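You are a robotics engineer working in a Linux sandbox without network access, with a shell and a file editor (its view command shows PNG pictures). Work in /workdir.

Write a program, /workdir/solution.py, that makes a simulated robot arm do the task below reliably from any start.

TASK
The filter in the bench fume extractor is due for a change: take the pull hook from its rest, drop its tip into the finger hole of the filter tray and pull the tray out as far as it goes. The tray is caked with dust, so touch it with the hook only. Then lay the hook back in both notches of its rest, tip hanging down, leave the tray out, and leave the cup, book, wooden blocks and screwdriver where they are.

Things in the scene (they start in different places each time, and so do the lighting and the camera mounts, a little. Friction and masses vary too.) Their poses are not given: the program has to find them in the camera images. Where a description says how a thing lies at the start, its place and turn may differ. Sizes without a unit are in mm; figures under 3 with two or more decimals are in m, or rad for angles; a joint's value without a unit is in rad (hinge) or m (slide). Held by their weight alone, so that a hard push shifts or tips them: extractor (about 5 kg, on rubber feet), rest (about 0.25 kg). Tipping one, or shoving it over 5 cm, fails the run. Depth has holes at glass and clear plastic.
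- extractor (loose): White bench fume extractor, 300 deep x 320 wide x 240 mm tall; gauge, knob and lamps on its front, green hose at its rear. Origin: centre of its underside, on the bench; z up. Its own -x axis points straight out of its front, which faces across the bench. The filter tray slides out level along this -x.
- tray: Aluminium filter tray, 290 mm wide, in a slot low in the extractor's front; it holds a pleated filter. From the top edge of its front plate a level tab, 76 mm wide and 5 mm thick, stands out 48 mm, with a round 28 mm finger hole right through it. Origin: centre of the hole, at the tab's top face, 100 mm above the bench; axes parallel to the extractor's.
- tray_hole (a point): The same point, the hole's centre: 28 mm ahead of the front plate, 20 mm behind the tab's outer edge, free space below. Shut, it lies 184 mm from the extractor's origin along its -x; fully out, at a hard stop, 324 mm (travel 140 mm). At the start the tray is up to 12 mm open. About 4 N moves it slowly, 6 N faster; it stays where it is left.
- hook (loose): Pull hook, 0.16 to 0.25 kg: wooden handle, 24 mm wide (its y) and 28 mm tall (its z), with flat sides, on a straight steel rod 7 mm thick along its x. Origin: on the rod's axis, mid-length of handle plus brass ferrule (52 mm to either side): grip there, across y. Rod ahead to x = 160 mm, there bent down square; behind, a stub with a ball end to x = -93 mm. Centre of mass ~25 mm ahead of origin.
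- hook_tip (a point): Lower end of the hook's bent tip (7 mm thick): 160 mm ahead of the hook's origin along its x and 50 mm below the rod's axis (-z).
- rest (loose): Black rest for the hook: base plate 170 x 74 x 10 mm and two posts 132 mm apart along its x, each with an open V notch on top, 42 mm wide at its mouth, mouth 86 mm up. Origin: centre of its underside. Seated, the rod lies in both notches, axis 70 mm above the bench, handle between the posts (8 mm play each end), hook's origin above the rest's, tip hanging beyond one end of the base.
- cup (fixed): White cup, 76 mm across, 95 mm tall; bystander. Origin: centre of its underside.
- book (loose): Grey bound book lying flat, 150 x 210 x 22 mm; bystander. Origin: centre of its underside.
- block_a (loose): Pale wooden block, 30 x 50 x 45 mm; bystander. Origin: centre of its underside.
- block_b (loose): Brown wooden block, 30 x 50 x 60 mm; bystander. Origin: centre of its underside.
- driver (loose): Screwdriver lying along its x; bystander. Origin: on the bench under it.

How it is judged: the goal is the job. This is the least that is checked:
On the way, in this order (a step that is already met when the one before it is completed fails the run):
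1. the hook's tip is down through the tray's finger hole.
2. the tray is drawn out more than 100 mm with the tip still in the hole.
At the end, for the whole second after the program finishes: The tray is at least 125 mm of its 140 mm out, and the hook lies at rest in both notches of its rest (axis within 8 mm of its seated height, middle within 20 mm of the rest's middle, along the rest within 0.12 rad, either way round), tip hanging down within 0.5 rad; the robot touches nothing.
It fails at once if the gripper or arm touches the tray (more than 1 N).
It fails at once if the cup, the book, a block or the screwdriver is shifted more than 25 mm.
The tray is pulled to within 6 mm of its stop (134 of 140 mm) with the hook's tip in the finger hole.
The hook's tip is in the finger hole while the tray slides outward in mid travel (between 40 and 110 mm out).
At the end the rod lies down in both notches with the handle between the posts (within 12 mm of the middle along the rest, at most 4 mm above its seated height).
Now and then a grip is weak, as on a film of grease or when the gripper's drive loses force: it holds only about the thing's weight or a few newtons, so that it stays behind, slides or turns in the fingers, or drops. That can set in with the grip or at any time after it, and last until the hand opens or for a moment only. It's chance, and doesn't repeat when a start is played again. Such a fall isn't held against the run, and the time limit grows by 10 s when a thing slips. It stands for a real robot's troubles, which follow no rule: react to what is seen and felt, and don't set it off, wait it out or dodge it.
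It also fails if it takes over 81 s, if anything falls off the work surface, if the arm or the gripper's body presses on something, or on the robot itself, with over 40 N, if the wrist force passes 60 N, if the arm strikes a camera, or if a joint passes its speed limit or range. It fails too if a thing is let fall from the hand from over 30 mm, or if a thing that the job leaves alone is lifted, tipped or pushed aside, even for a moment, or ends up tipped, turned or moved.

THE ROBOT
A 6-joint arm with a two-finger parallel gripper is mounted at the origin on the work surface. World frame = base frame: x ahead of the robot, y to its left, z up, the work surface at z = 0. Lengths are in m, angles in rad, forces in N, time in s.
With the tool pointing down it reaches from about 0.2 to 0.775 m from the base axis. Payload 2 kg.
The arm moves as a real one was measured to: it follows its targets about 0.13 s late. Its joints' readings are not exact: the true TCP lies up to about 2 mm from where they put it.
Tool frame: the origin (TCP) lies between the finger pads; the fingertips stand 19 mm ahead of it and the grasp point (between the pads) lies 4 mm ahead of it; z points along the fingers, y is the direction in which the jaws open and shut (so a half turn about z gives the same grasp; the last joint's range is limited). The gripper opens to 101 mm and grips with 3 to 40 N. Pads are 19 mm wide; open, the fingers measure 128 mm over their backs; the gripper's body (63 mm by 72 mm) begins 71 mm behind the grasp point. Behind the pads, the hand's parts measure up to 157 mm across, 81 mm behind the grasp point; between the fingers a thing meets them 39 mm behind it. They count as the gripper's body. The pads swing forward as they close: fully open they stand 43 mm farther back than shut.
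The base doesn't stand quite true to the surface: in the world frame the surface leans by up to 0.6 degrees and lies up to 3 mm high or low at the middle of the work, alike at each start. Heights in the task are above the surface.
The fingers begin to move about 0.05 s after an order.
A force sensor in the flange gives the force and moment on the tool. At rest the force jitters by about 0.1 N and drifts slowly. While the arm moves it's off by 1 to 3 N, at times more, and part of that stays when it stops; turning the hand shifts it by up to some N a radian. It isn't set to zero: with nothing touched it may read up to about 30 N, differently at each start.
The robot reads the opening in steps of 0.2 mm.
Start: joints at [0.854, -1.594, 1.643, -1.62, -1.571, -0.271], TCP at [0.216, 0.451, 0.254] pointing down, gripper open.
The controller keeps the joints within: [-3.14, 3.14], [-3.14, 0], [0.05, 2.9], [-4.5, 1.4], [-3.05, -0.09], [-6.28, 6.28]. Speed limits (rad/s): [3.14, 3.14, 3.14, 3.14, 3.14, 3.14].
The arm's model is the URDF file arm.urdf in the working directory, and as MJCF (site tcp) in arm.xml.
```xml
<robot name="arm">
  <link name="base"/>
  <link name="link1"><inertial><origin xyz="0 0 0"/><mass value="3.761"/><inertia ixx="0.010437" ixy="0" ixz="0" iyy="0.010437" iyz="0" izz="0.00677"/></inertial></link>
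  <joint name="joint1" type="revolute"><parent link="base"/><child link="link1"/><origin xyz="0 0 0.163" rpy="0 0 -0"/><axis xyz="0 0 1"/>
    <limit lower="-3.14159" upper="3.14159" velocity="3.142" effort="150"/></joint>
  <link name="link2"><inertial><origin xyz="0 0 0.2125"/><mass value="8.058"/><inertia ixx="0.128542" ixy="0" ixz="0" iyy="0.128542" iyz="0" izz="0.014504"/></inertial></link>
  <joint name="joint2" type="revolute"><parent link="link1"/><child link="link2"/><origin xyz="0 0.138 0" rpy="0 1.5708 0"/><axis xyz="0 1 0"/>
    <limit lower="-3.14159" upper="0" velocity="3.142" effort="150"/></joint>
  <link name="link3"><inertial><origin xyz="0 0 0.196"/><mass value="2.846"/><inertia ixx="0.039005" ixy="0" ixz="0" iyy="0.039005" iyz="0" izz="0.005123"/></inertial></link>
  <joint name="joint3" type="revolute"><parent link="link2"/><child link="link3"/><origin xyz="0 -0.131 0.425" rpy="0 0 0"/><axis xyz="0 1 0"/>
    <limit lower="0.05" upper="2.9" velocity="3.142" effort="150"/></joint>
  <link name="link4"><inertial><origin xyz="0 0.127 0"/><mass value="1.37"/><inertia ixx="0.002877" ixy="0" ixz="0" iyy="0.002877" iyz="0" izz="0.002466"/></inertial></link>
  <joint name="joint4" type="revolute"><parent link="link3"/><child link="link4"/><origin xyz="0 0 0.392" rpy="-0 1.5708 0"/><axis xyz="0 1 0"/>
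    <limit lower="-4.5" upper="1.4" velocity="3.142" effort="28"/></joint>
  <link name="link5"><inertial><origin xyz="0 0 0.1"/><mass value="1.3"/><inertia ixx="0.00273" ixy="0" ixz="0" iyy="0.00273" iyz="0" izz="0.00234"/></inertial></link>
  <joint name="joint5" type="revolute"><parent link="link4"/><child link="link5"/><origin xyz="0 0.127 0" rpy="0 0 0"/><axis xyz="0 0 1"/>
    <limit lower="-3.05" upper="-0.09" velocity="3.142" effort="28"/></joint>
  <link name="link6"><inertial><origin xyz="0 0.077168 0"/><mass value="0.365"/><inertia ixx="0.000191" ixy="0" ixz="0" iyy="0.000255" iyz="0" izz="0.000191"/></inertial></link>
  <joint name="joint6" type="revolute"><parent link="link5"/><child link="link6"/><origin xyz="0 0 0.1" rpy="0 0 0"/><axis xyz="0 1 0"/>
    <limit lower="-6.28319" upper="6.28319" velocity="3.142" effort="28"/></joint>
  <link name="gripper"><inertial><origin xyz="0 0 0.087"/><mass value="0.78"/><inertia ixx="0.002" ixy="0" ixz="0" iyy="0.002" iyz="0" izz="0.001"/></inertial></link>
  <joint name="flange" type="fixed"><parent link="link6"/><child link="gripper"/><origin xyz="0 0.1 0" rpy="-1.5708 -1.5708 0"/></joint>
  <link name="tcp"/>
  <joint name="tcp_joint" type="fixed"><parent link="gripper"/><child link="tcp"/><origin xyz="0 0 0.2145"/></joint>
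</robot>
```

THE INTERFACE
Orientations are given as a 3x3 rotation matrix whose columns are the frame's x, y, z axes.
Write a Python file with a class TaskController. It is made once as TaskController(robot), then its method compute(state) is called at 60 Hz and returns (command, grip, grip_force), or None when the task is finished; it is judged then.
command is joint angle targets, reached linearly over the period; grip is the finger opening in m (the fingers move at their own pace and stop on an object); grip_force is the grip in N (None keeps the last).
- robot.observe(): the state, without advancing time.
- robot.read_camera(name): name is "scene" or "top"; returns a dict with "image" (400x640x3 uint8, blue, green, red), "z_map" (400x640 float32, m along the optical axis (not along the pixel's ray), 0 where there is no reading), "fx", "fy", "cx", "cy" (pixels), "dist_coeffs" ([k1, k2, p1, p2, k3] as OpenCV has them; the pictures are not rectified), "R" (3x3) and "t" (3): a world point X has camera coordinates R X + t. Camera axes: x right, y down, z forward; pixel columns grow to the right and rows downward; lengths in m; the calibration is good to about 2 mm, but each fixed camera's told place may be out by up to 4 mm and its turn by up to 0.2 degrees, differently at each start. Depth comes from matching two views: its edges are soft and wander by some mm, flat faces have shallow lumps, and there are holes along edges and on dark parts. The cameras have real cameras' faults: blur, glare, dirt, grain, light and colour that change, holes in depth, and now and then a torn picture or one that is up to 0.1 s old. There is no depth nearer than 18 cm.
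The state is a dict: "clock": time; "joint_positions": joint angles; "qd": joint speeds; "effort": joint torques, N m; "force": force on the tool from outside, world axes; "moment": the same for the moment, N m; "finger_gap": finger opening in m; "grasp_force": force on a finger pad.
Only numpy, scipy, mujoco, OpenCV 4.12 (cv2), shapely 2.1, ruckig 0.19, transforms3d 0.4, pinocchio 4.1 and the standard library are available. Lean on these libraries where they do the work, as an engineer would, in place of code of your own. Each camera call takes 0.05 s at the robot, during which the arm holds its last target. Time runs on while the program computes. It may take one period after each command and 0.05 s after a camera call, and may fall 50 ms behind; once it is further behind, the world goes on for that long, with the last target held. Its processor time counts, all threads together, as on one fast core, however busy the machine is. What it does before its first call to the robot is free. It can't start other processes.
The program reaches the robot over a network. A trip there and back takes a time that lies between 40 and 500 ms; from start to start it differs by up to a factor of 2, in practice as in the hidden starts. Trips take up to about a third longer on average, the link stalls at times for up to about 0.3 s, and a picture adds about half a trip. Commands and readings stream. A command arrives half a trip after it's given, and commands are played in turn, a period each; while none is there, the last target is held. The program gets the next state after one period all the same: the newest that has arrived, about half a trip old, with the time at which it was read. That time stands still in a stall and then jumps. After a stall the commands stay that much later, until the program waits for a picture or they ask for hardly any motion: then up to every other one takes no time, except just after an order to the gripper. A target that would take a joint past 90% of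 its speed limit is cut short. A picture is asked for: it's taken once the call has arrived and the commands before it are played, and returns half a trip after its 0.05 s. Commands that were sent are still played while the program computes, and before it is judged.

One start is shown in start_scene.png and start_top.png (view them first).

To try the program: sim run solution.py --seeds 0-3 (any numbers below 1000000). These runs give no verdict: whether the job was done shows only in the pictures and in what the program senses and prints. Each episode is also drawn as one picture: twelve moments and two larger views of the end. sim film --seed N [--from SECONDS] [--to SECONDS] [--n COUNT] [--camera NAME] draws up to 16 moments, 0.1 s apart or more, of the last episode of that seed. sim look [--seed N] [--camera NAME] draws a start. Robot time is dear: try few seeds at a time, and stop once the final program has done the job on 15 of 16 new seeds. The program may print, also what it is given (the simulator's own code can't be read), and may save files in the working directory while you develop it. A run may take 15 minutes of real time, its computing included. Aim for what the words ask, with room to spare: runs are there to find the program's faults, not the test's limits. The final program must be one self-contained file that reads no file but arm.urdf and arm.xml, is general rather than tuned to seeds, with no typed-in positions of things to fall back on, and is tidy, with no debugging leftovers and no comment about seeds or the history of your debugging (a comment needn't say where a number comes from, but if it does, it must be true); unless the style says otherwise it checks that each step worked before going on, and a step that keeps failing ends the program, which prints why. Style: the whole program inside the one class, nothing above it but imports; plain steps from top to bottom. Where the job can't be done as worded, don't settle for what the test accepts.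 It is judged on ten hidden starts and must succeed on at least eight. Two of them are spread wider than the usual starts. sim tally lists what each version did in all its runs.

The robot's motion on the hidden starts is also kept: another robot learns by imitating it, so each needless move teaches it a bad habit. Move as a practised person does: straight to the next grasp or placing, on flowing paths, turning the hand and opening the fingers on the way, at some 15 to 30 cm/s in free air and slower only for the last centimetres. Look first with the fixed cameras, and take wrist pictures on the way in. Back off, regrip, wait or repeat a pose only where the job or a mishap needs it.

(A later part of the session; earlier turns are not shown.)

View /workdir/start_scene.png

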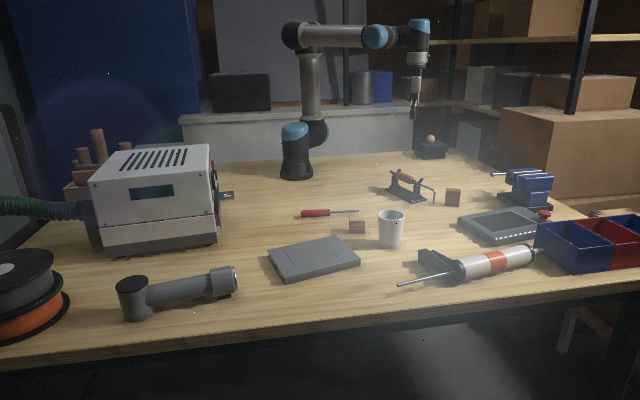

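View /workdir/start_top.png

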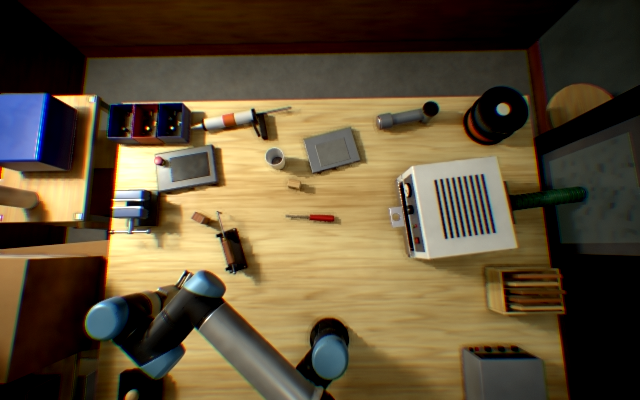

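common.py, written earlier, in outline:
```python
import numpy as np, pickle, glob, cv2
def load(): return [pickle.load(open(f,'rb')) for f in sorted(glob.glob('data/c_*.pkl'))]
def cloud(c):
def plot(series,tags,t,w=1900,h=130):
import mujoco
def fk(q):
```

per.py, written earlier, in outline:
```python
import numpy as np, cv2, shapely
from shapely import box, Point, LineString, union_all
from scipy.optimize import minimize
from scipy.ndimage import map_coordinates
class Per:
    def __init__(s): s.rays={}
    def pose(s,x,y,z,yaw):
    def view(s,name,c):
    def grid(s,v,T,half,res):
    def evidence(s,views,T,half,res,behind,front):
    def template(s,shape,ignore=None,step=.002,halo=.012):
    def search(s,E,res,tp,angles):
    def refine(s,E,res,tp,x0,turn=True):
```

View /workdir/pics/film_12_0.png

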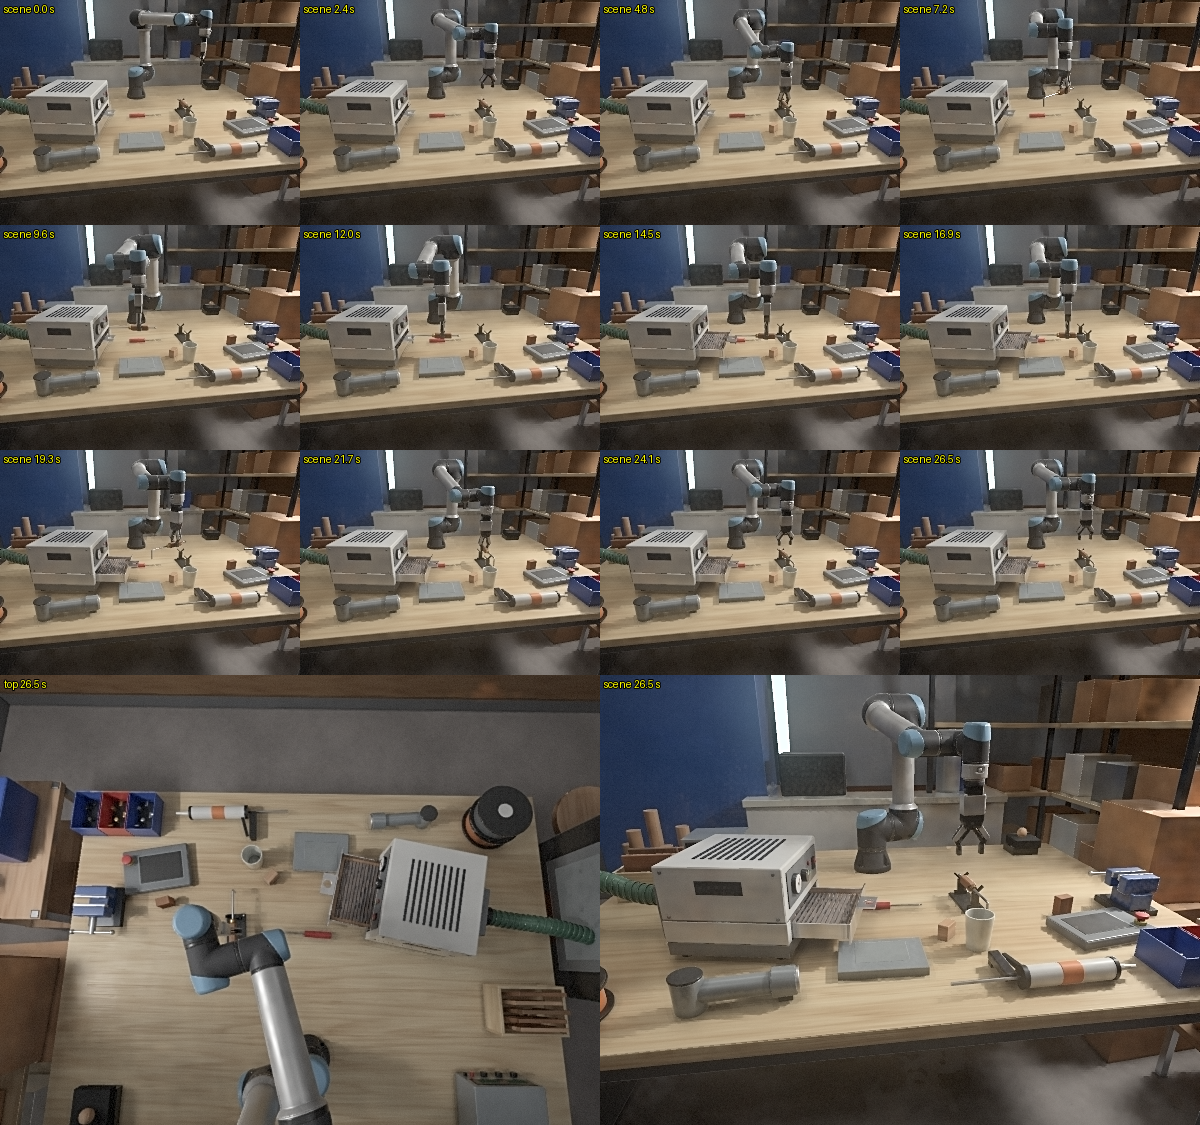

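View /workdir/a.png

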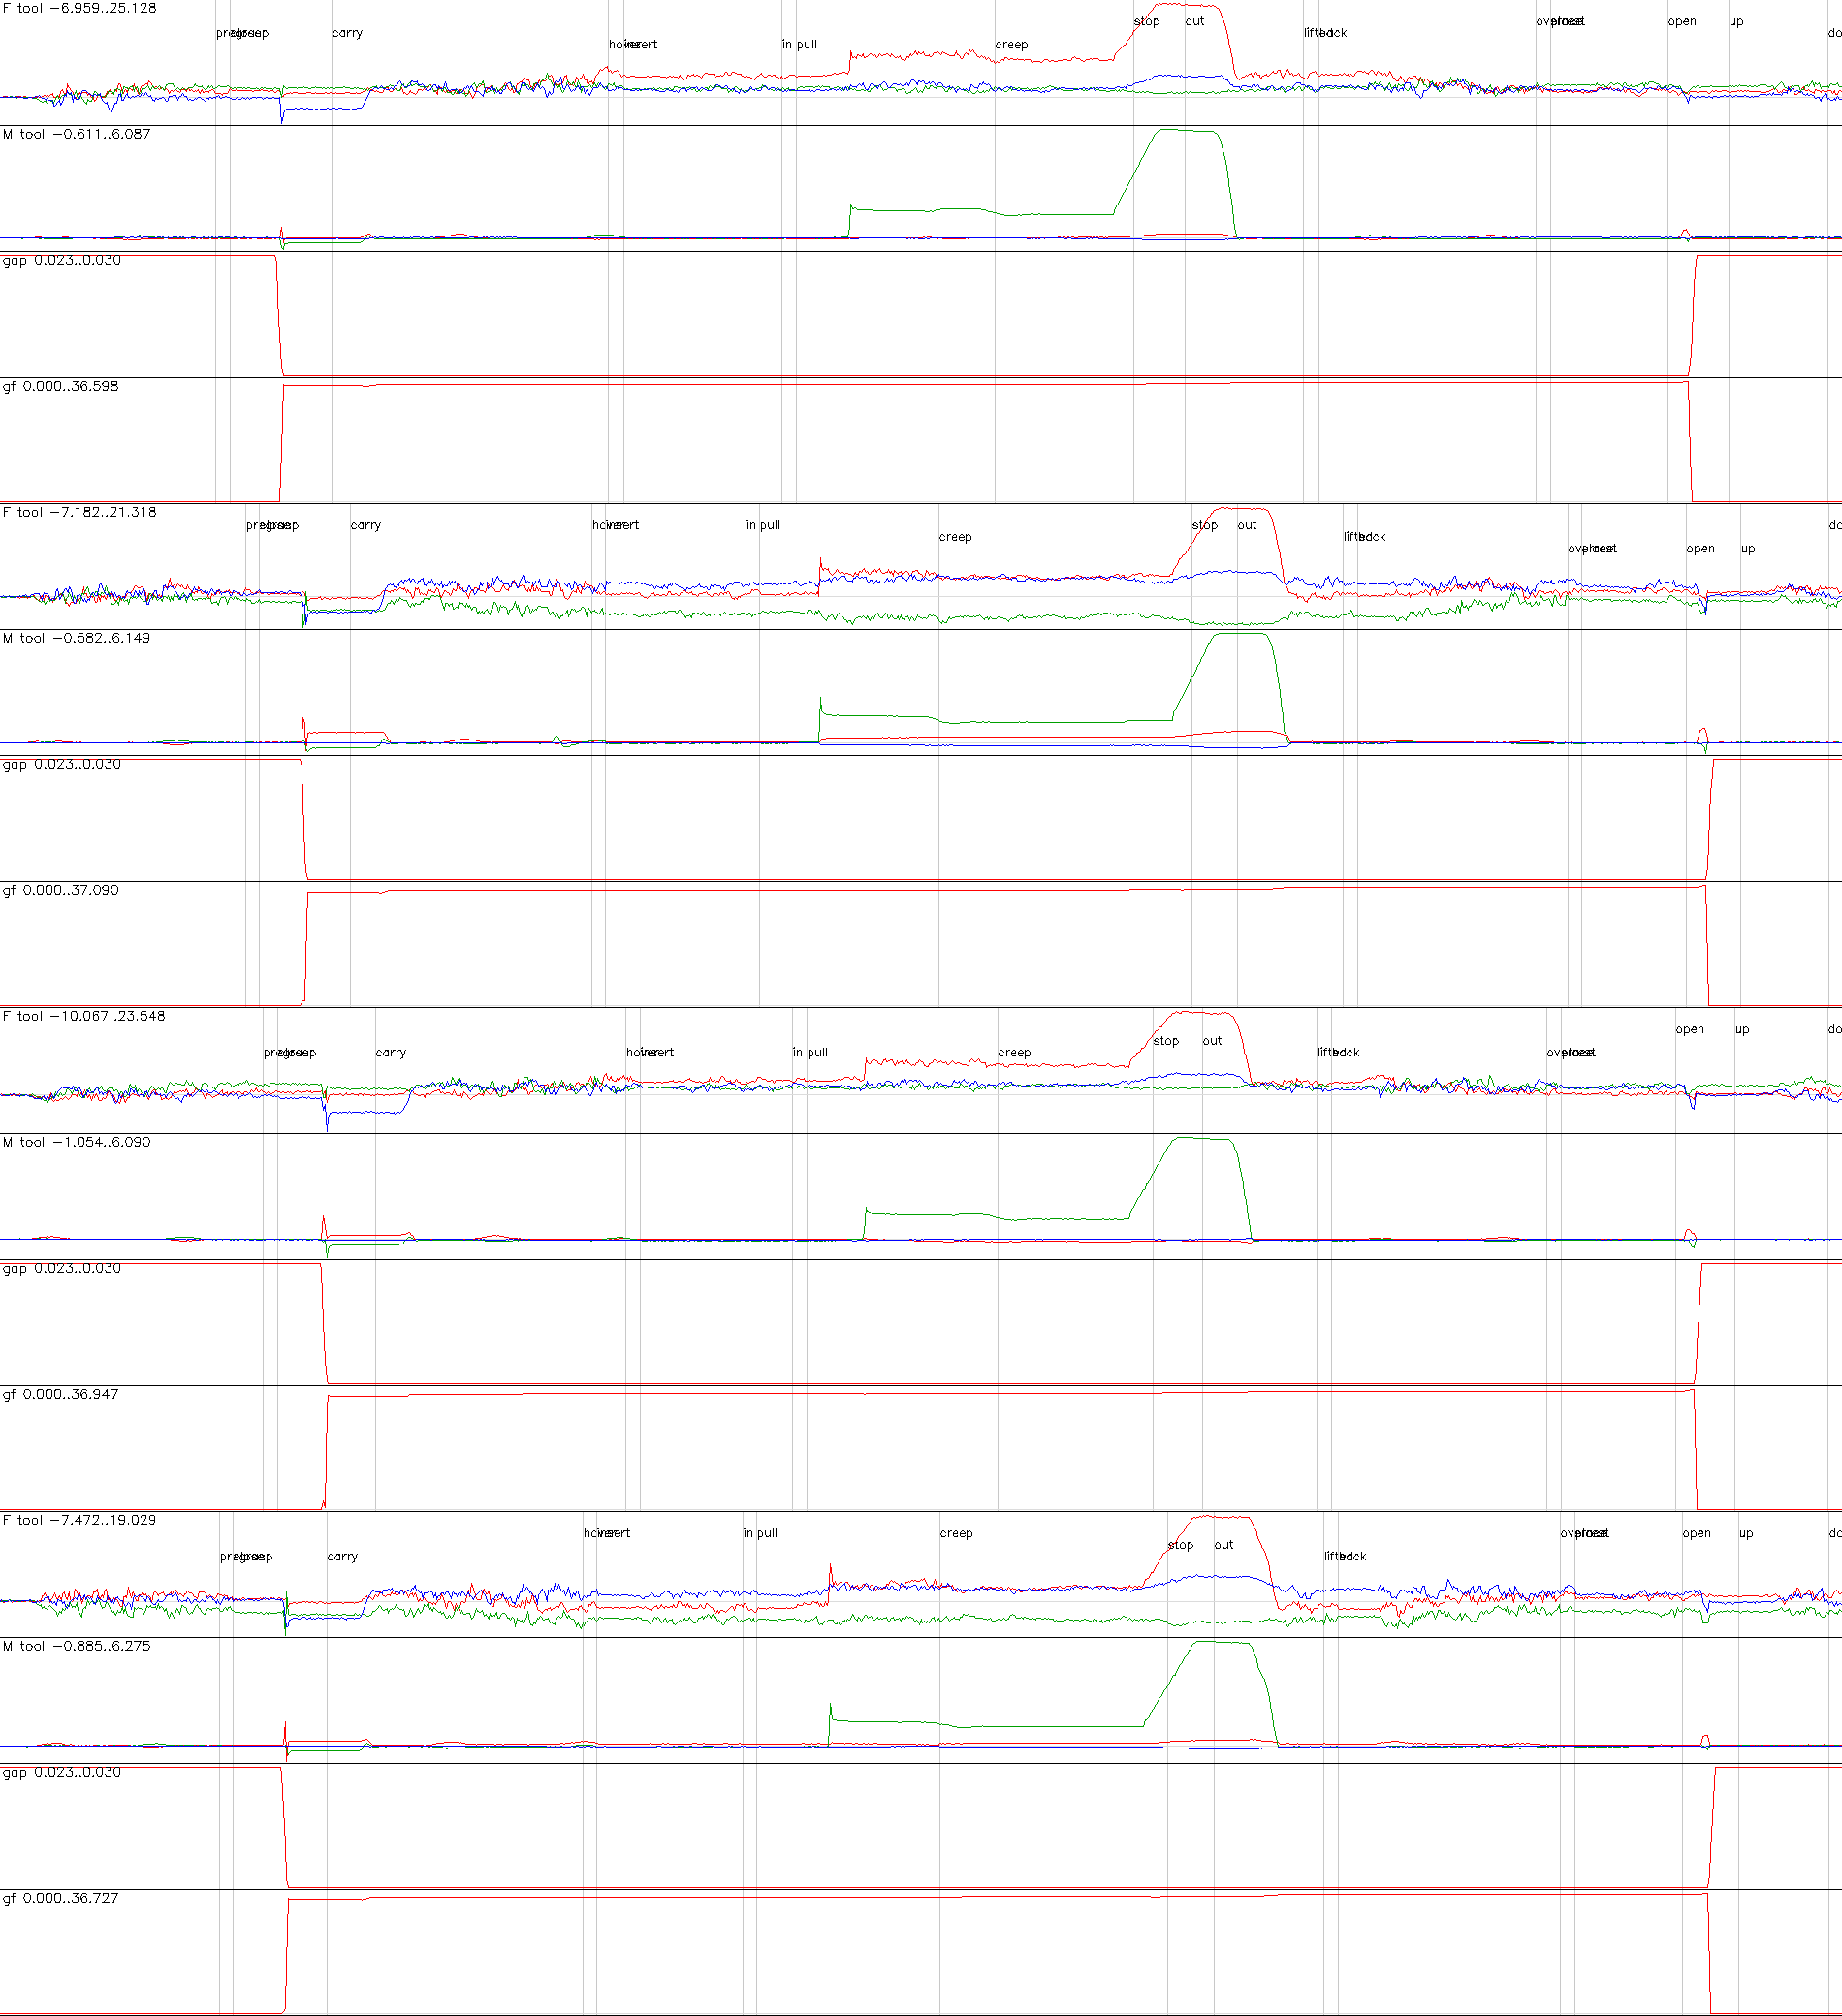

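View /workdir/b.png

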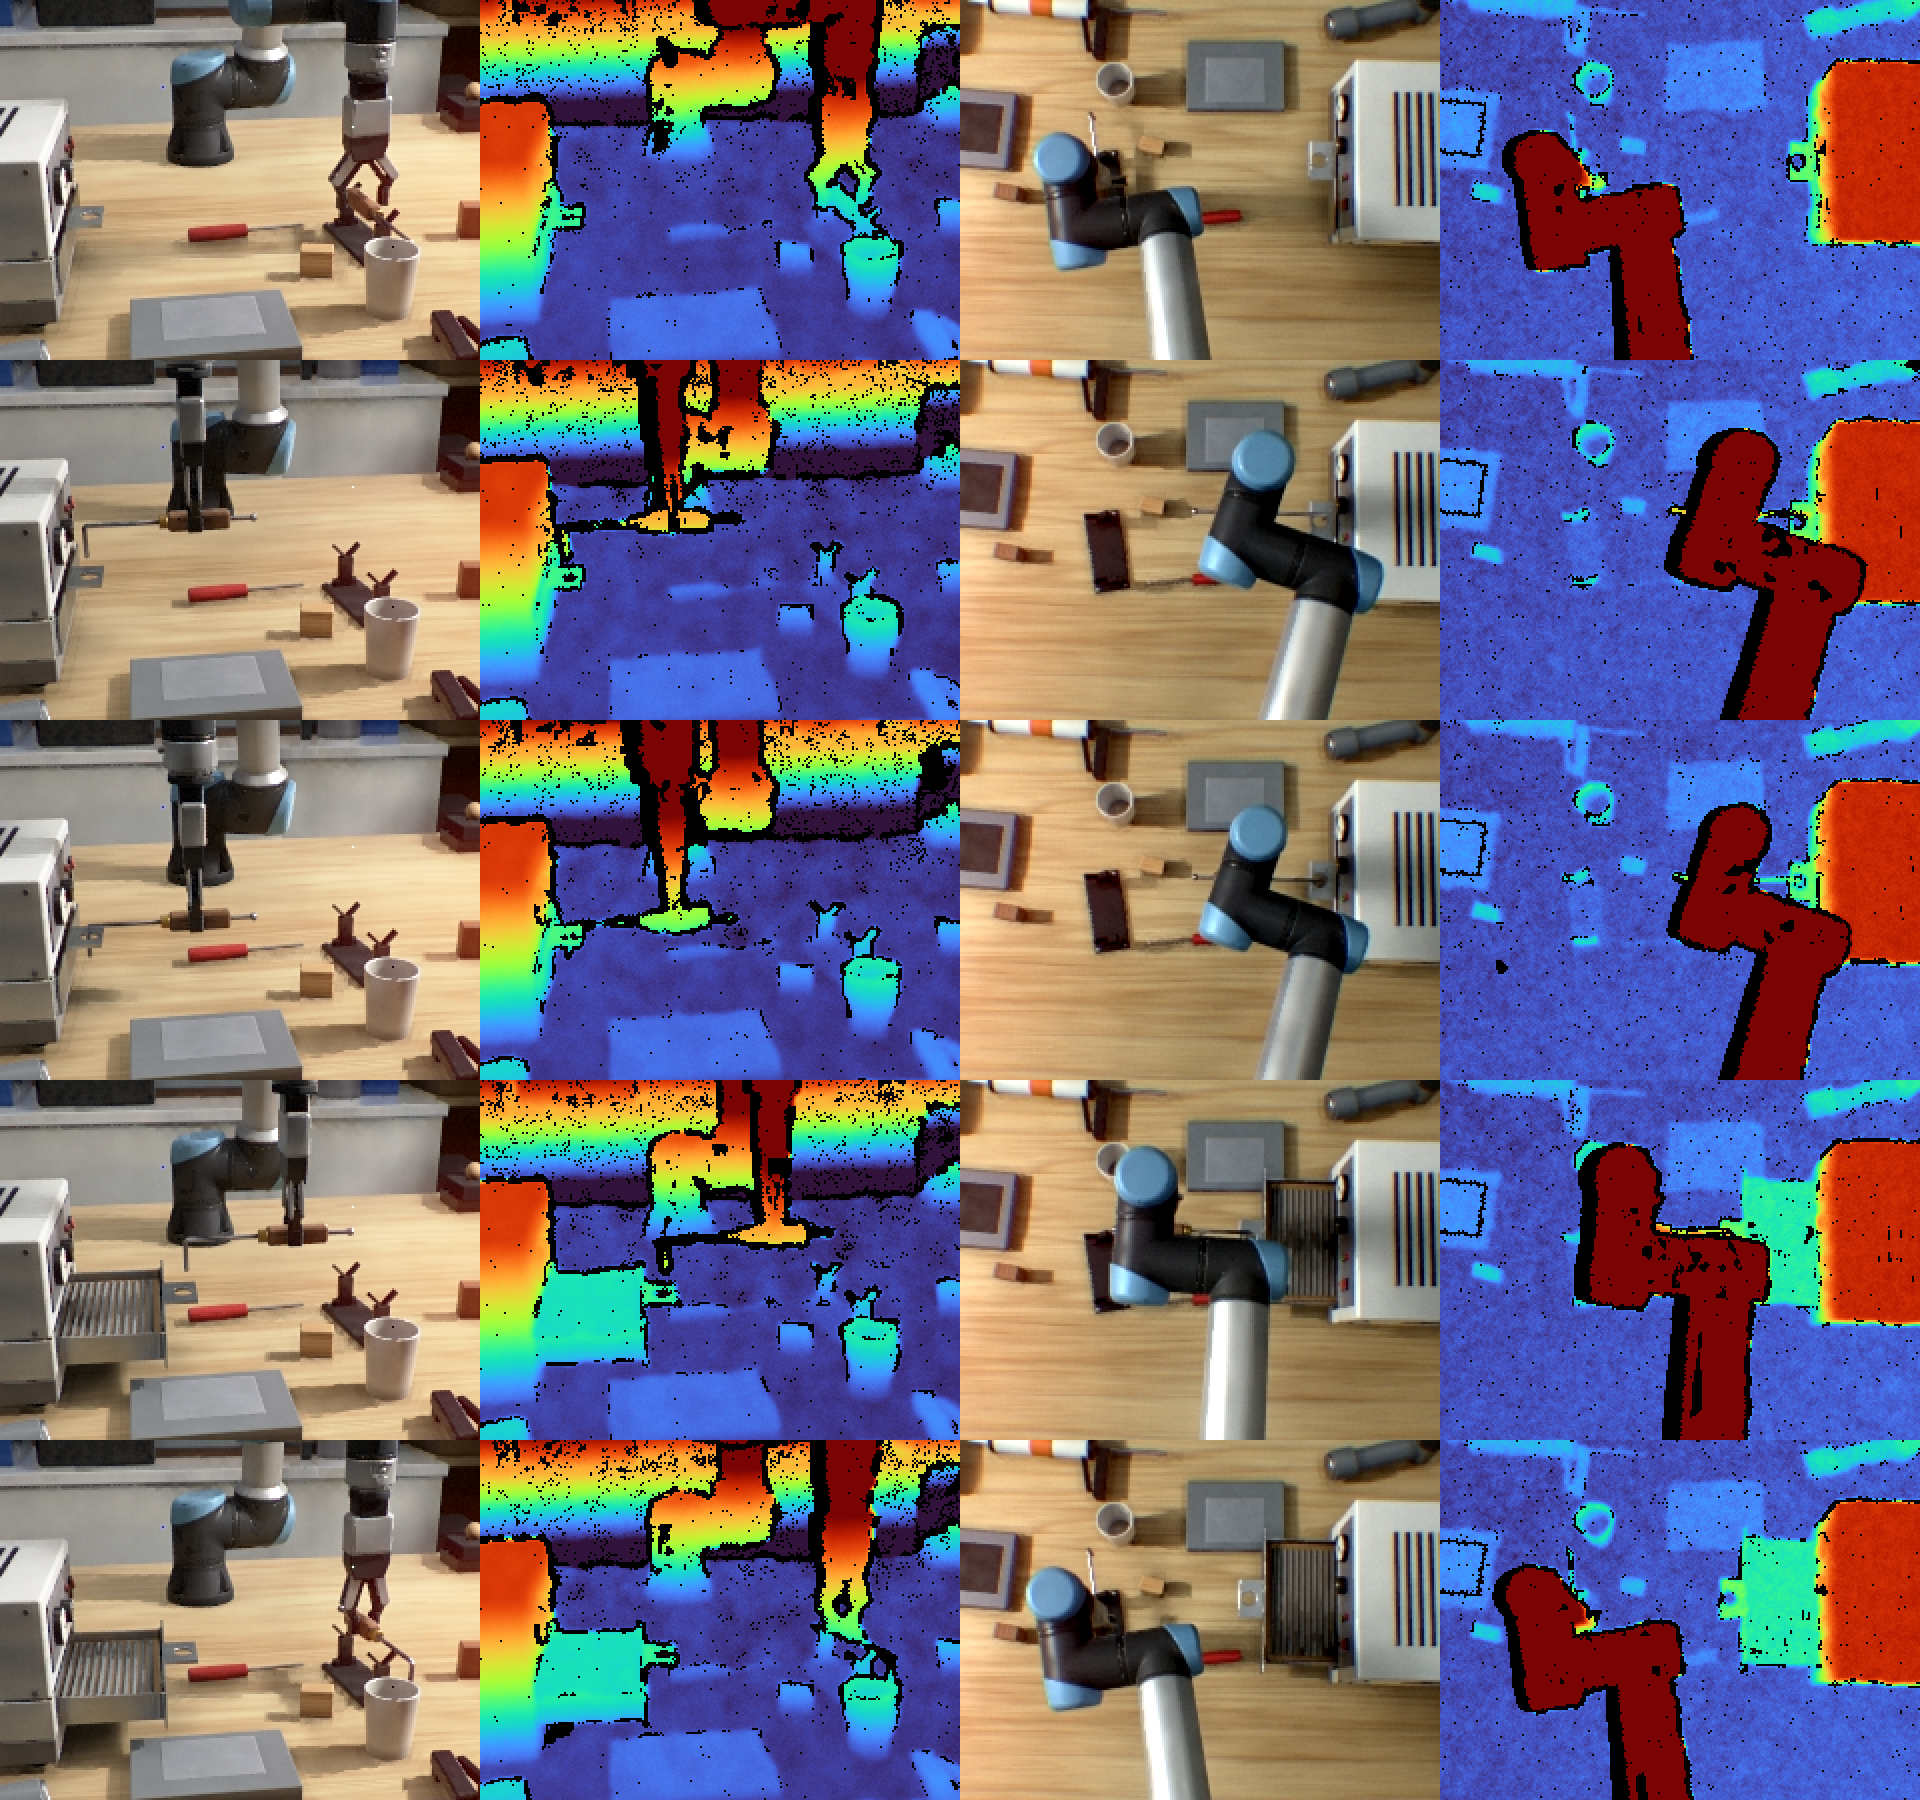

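```bash
cd /workdir; cat > v3.py <<'E'
from common import *
B=[pickle.load(open(f,'rb')) for f in sorted(glob.glob('data/b_*'))]
ims=[]
for b in B:
    L=b['log']; t=np.arange(len(L))/60; R=np.array([fk(l[1]['joint_positions'])[:3,:3] for l in L])
    M=np.array([l[1]['moment'] for l in L]); Mt=np.einsum('nij,ni->nj',R,M)
    ims.append(plot([('M tool',np.clip(Mt-Mt[0],-.2,.2)),('M world',np.clip(M-M[0],-.2,.2))],[l[0] for l in L],t,h=220))
    T=np.linalg.inv(b['info']['B0']); p=np.array([(T@fk(l[1]['joint_positions']))[0,3]+.16 for l in L]); my=(Mt-Mt[0])[:,1]
    i0=np.argmax(my>.3); i1=np.argmax(my>2.3); i2=np.argmax(my); print('engage',p[i0],'stop',p[i1],'max',p[i2],my[i2],'gap',L[i0][1]['finger_gap'], 'dM', my[i0+30],my[i1-30])
    tags=[l[0] for l in L]; k=tags.index('close'); g=np.array([l[1]['grasp_force'] for l in L]); print('close ticks',np.argmax(g>20)-k)
cv2.imwrite('a.png',np.vstack(ims))
E
python3 v3.py
```

View /workdir/a.png

```text
engage -0.0013765269009969328 stop -0.13891334438103595 max -0.14054379633924444 6.086642242375534 gap 0.023016 dM 1.5091722428367205 1.3184078254641485
close ticks 31
engage -0.07663004644105839 stop -0.010718042949764112 max -0.1515571117926053 6.1487589126001305 gap 0.023016 dM 0.11759189177179645 -0.04206037520989399
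close ticks 32
engage -0.01315575190173865 stop -0.1472368930304567 max -0.14886354430825846 6.089942610504674 gap 0.023016 dM 1.4554742879776894 1.1912589359029928
close ticks 30
engage -0.022033169786802198 stop -0.022033169786802198 max -0.1546322996485914 6.2749138162947276 gap 0.023016 dM 1.4526818742836762 -0.09463982178913175
close ticks 35
```

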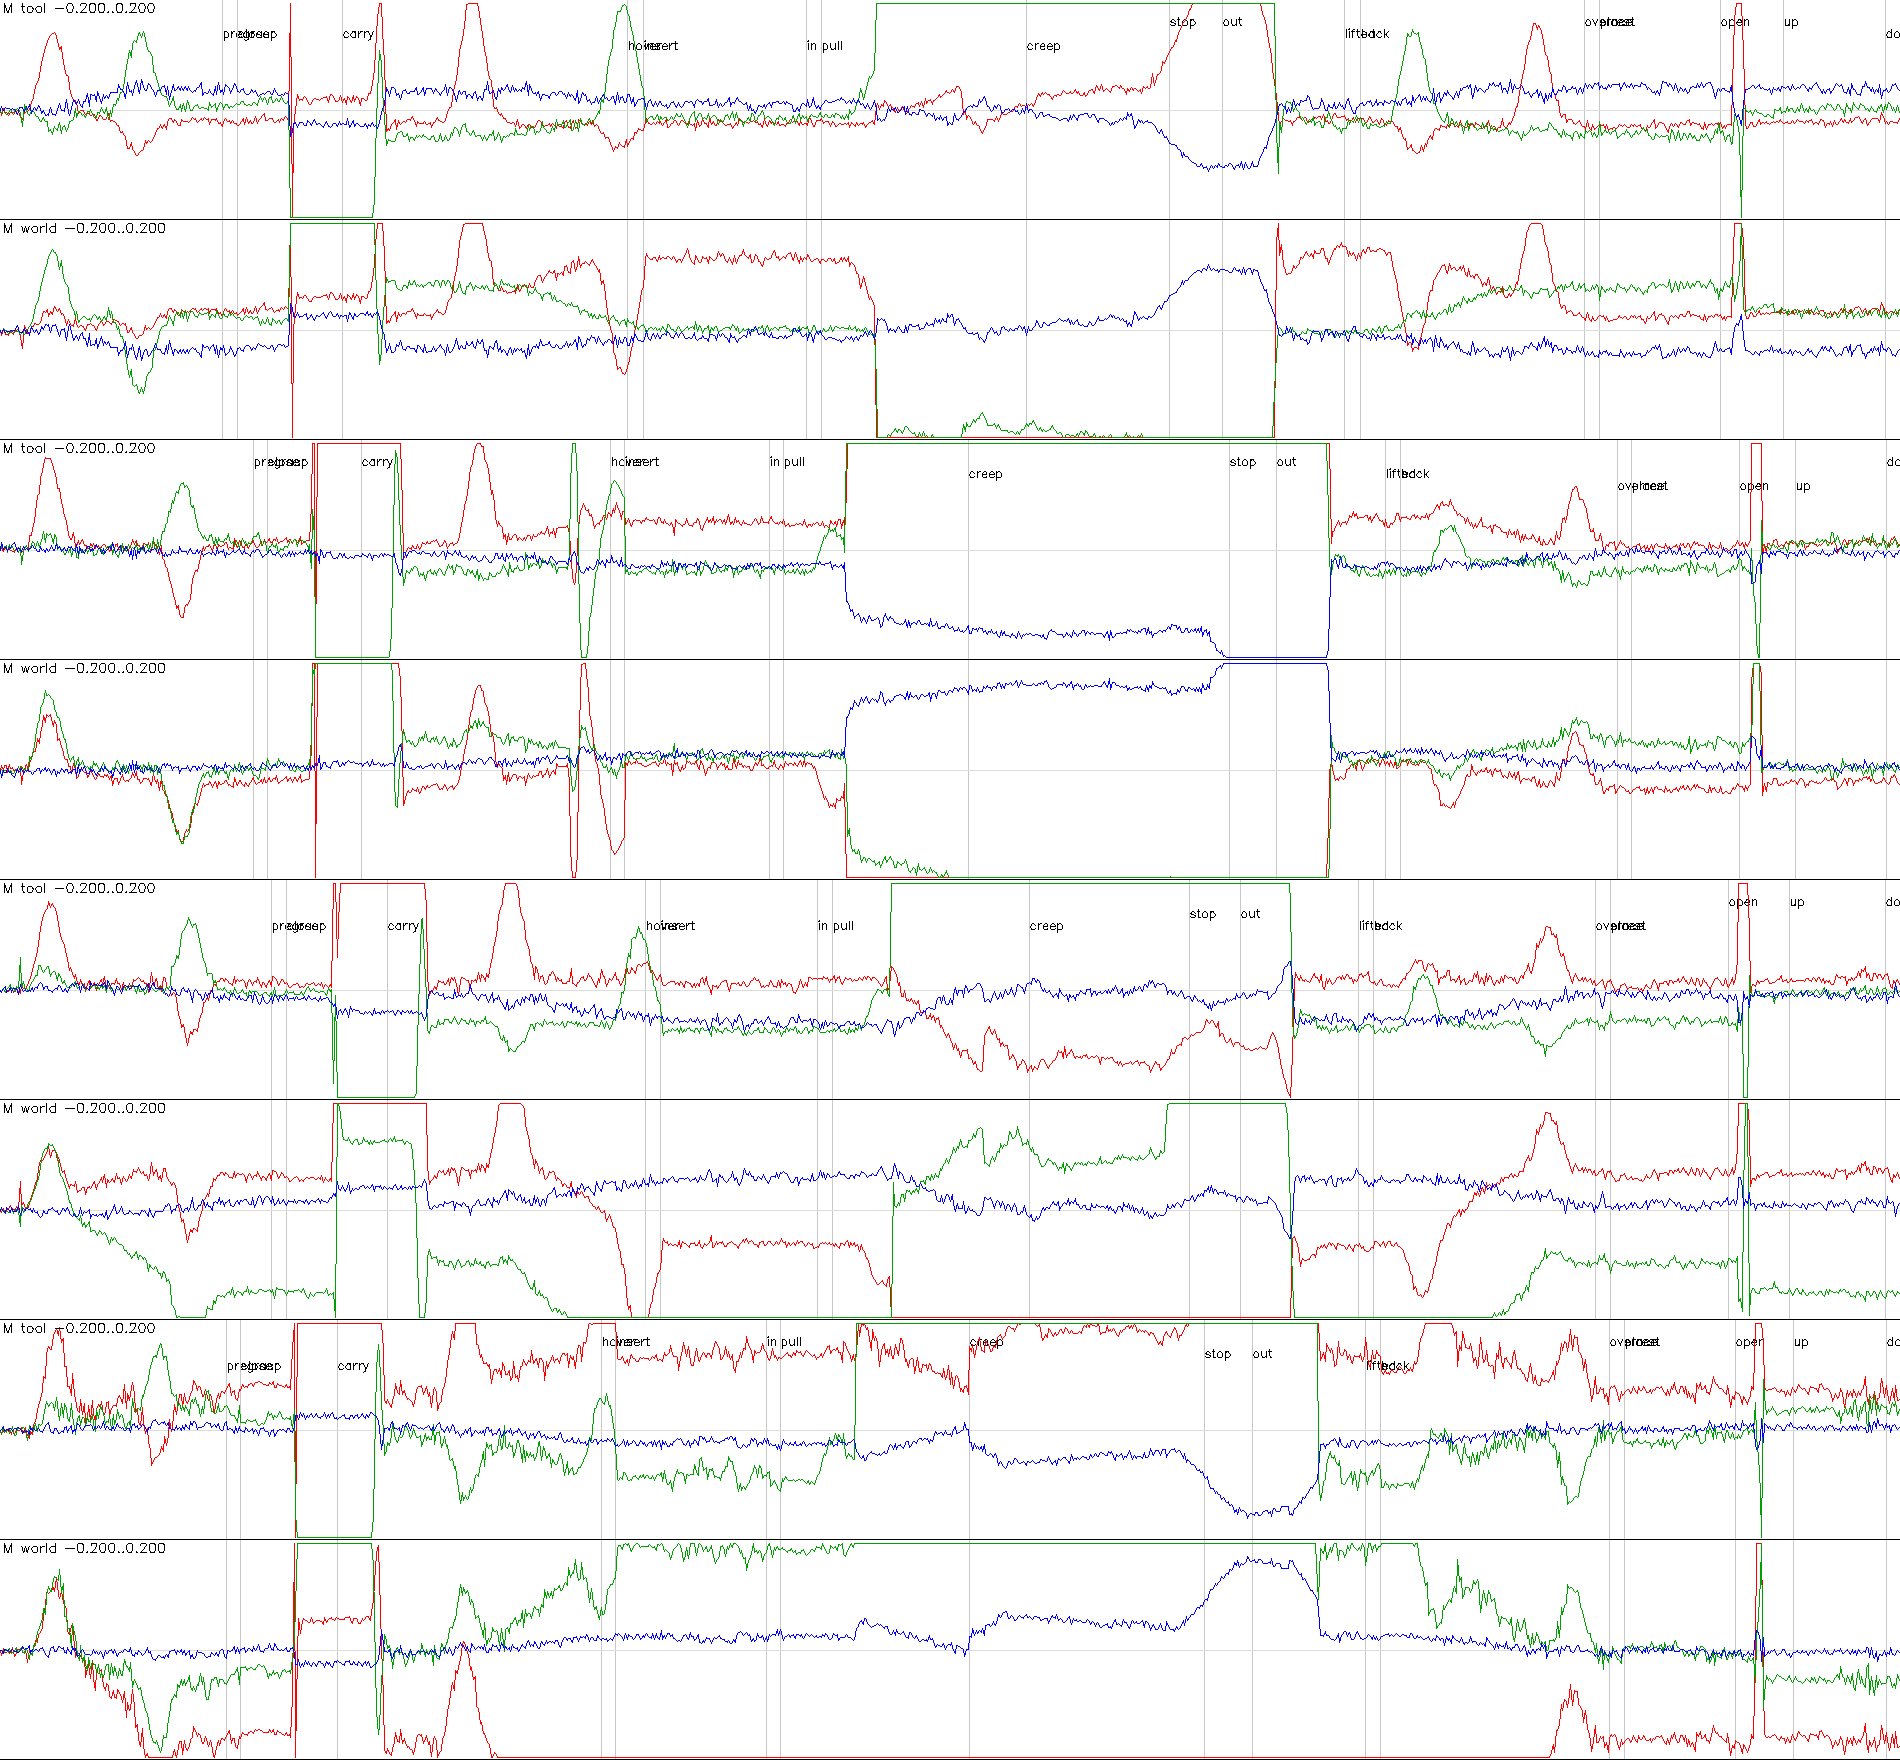

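```bash
cd /workdir; cat > t2.py <<'E'
from common import *
from per import *
s=Per(); D=load()
B=[pickle.load(open(f,'rb')) for f in sorted(glob.glob('data/b_*'))]
ims=[]
def cap(v,p,half=.065):
    T=s.pose(*p,0); g=s.grid(v,T,(half,half),.001); im=cv2.remap(v['img'],*g,cv2.INTER_LINEAR); f=im.astype('f4')
    H=(v['rays'][...,2]*v['z']+v['eye'][2]).astype('f4'); h=cv2.remap(H,*g,0)
    b=(f[...,0]-f[...,2])/(f[...,0]+f[...,2]+30); c=len(b)//2
    b=cv2.GaussianBlur(b,(0,0),1.5)
    ref=np.median(b[c-15:c+15,c-15:c+15]); m=(b>.5*ref).astype('u1'); m=cv2.morphologyEx(m,cv2.MORPH_OPEN,np.ones((7,7)))
    n,l,st,ce=cv2.connectedComponentsWithStats(m); k=l[c,c]
    ims.append(np.vstack([im,cv2.cvtColor(np.clip(b*400+100,0,255).astype('u1'),8),cv2.cvtColor((l==k).astype('u1')*255,8)]))
    return ce[k]-c,st[k,2:],np.median(h[c-10:c+10,c-10:c+10])-p[2]
for d in D:
    for c in d['top'][:2]:
        v=s.view('top',c); r=cap(v,(0,0,.225),.08); 
        print(r[0],r[1],round(r[2],4),v['k']*1000)
    ims.pop()
cv2.imwrite('a.png',np.hstack(ims)); ims=[]
for b in B:
    print()
    for n,t,c,st,q in b['pics']:
        if n=='top':
            v=s.view('top',c); T=fk(q); r=cap(v,T[:3,3]+[0,0,.37]); print(t,r[0],r[1],round(r[2],4),(fk(st['joint_positions'])-T)[:3,3]*1000)
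cv2.imwrite('b.png',np.vstack([np.hstack(ims[:14]),np.hstack(ims[14:28])]))
E
python3 t2.py
```

View /workdir/a.png

View /workdir/b.png

```text
[11.7132  0.772 ] [  130   121 12176] 0.006 [-3.5482 -8.9939  8.7625]
[11.6475  0.6556] [  130   120 12183] 0.006 [-4.5404 -9.1606  8.7856]
[14.5142  6.3201] [  133   114 12259] 0.0021 [-3.0096 -2.6559 -4.7074]
[14.531   6.3066] [  133   114 12261] 0.0015 [-2.7137 -2.6134 -4.5473]
[9.739  4.5645] [  124   110 10589] 0.0045 [-3.1655 -4.6559  1.3462]
[10.4579  3.9788] [  126   111 10860] 0.0037 [-2.7828 -4.9323  1.2484]
[12.3311  4.4332] [  133   120 12358] 0.0034 [-5.2256 -6.4589  1.0962]
[12.3205  4.4127] [  133   120 12367] 0.0033 [-4.4238 -6.0758  1.3415]
[13.1114  4.8008] [  136   128 12737] 0.0027 [-3.2623 -6.0528 -7.6541]
[13.1163  4.7547] [  136   127 12720] 0.0031 [-3.273  -5.9696 -7.5842]
[10.2221  1.1875] [  136   116 11986] 0.0034 [-1.5213 -7.7753  0.8705]
[10.1451  1.148 ] [  134   116 11947] 0.0038 [-1.4609 -7.9955  0.6823]
[10.5143  4.1227] [  128   114 11496] 0.0051 [-3.1234 -4.3228 -4.9598]
[10.769   4.2446] [  125   114 11236] 0.0049 [-3.4226 -4.8161 -5.039 ]
[11.7842  2.2682] [  128   118 11570] 0.002 [ 0.708  -7.168  -4.0402]
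[11.7653  2.2428] [  128   118 11565] 0.0019 [-0.0174 -6.7193 -4.2343]

 [  4.3848 -15.7539] [  81   81 4937] 0.0015 [ 0.0165 -0.0216  0.0034]
pregrasp [-4.1883 -9.8863] [  76   83 4731] 0.0019 [-0.0203 -0.019  -0.0239]
hover [-7.1257  2.2729] [  72   71 4090] -0.0 [-0.1256  0.0284 -0.1582]
in [-7.083   2.4166] [  72   71 4071] 0.0001 [-0.1365  0.0442 -0.1525]
lifted [-6.0493 -4.0714] [  72   76 4258] 0.0009 [-0.1463 -0.0081 -0.1924]
overrest [ -4.297  -10.4059] [  76   84 4747] 0.0014 [-0.1567 -0.0766 -0.24  ]
done [ -4.4122 -12.0735] [  76   85 4655] 0.0015 [ 0.0049 -0.015   0.0014]

 [  3.3494 -18.2984] [  94   82 5117] 0.0022 [ 0.0107 -0.0225 -0.0119]
pregrasp [-5.4781 -8.3967] [  73   74 4091] 0.0005 [-0.0042  0.0088  0.0209]
hover [-7.5247  1.7968] [  81   76 4778] 0.0019 [-0.1231  0.03   -0.2176]
in [-7.1482  0.8432] [  82   73 4778] 0.003 [-0.1246  0.0625 -0.1839]
lifted [-7.8587 -4.9172] [  76   70 4346] 0.0029 [-0.1192  0.0216 -0.212 ]
overrest [-5.4988 -8.7642] [  73   74 4114] 0.0014 [-0.1698 -0.0252 -0.2144]
done [-5.8151 -8.6389] [  73   74 4143] 0.0022 [0.0027 0.0052 0.0069]

 [  6.895  -12.2557] [  74   79 4400] 0.0034 [0.013  0.0203 0.0143]
pregrasp [-3.5084 -5.313 ] [  73   71 3926] 0.0031 [ 0.0042 -0.0065  0.0191]
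hover [-5.7309  2.8923] [  72   74 4180] 0.0021 [-0.1093  0.0637 -0.1965]
in [-5.8785  2.7585] [  71   74 4074] 0.0028 [-0.1353  0.079  -0.196 ]
lifted [-4.7906 -2.5274] [  73   69 4103] 0.0034 [-0.1238  0.0318 -0.2118]
overrest [-3.6444 -6.1469] [  73   75 4050] 0.0026 [-0.1674 -0.0227 -0.2122]
done [-4.322  -6.3401] [  75   75 4105] 0.0024 [ 0.0057 -0.0177 -0.0123]

 [  4.0016 -18.5906] [  83   93 5550] 0.0035 [-0.0089 -0.0015 -0.014 ]
pregrasp [-3.1437 -9.1291] [  71   78 4253] 0.0026 [-0.0025  0.0014 -0.0053]
hover [-11.3178   1.6824] [  81   76 4799] 0.0029 [-0.089   0.0402 -0.1616]
in [-10.3392   0.6212] [  81   77 5029] 0.003 [-0.1143  0.0321 -0.1584]
lifted [-10.4394  -4.0567] [  79   70 4588] 0.0026 [-0.0908  0.0059 -0.1943]
overrest [-2.8321 -8.6073] [  70   77 4204] 0.0026 [-0.1086 -0.0183 -0.1123]
done [-2.2739 -7.3877] [  71   78 4137] 0.0027 [0.0016 0.0127 0.0209]
```

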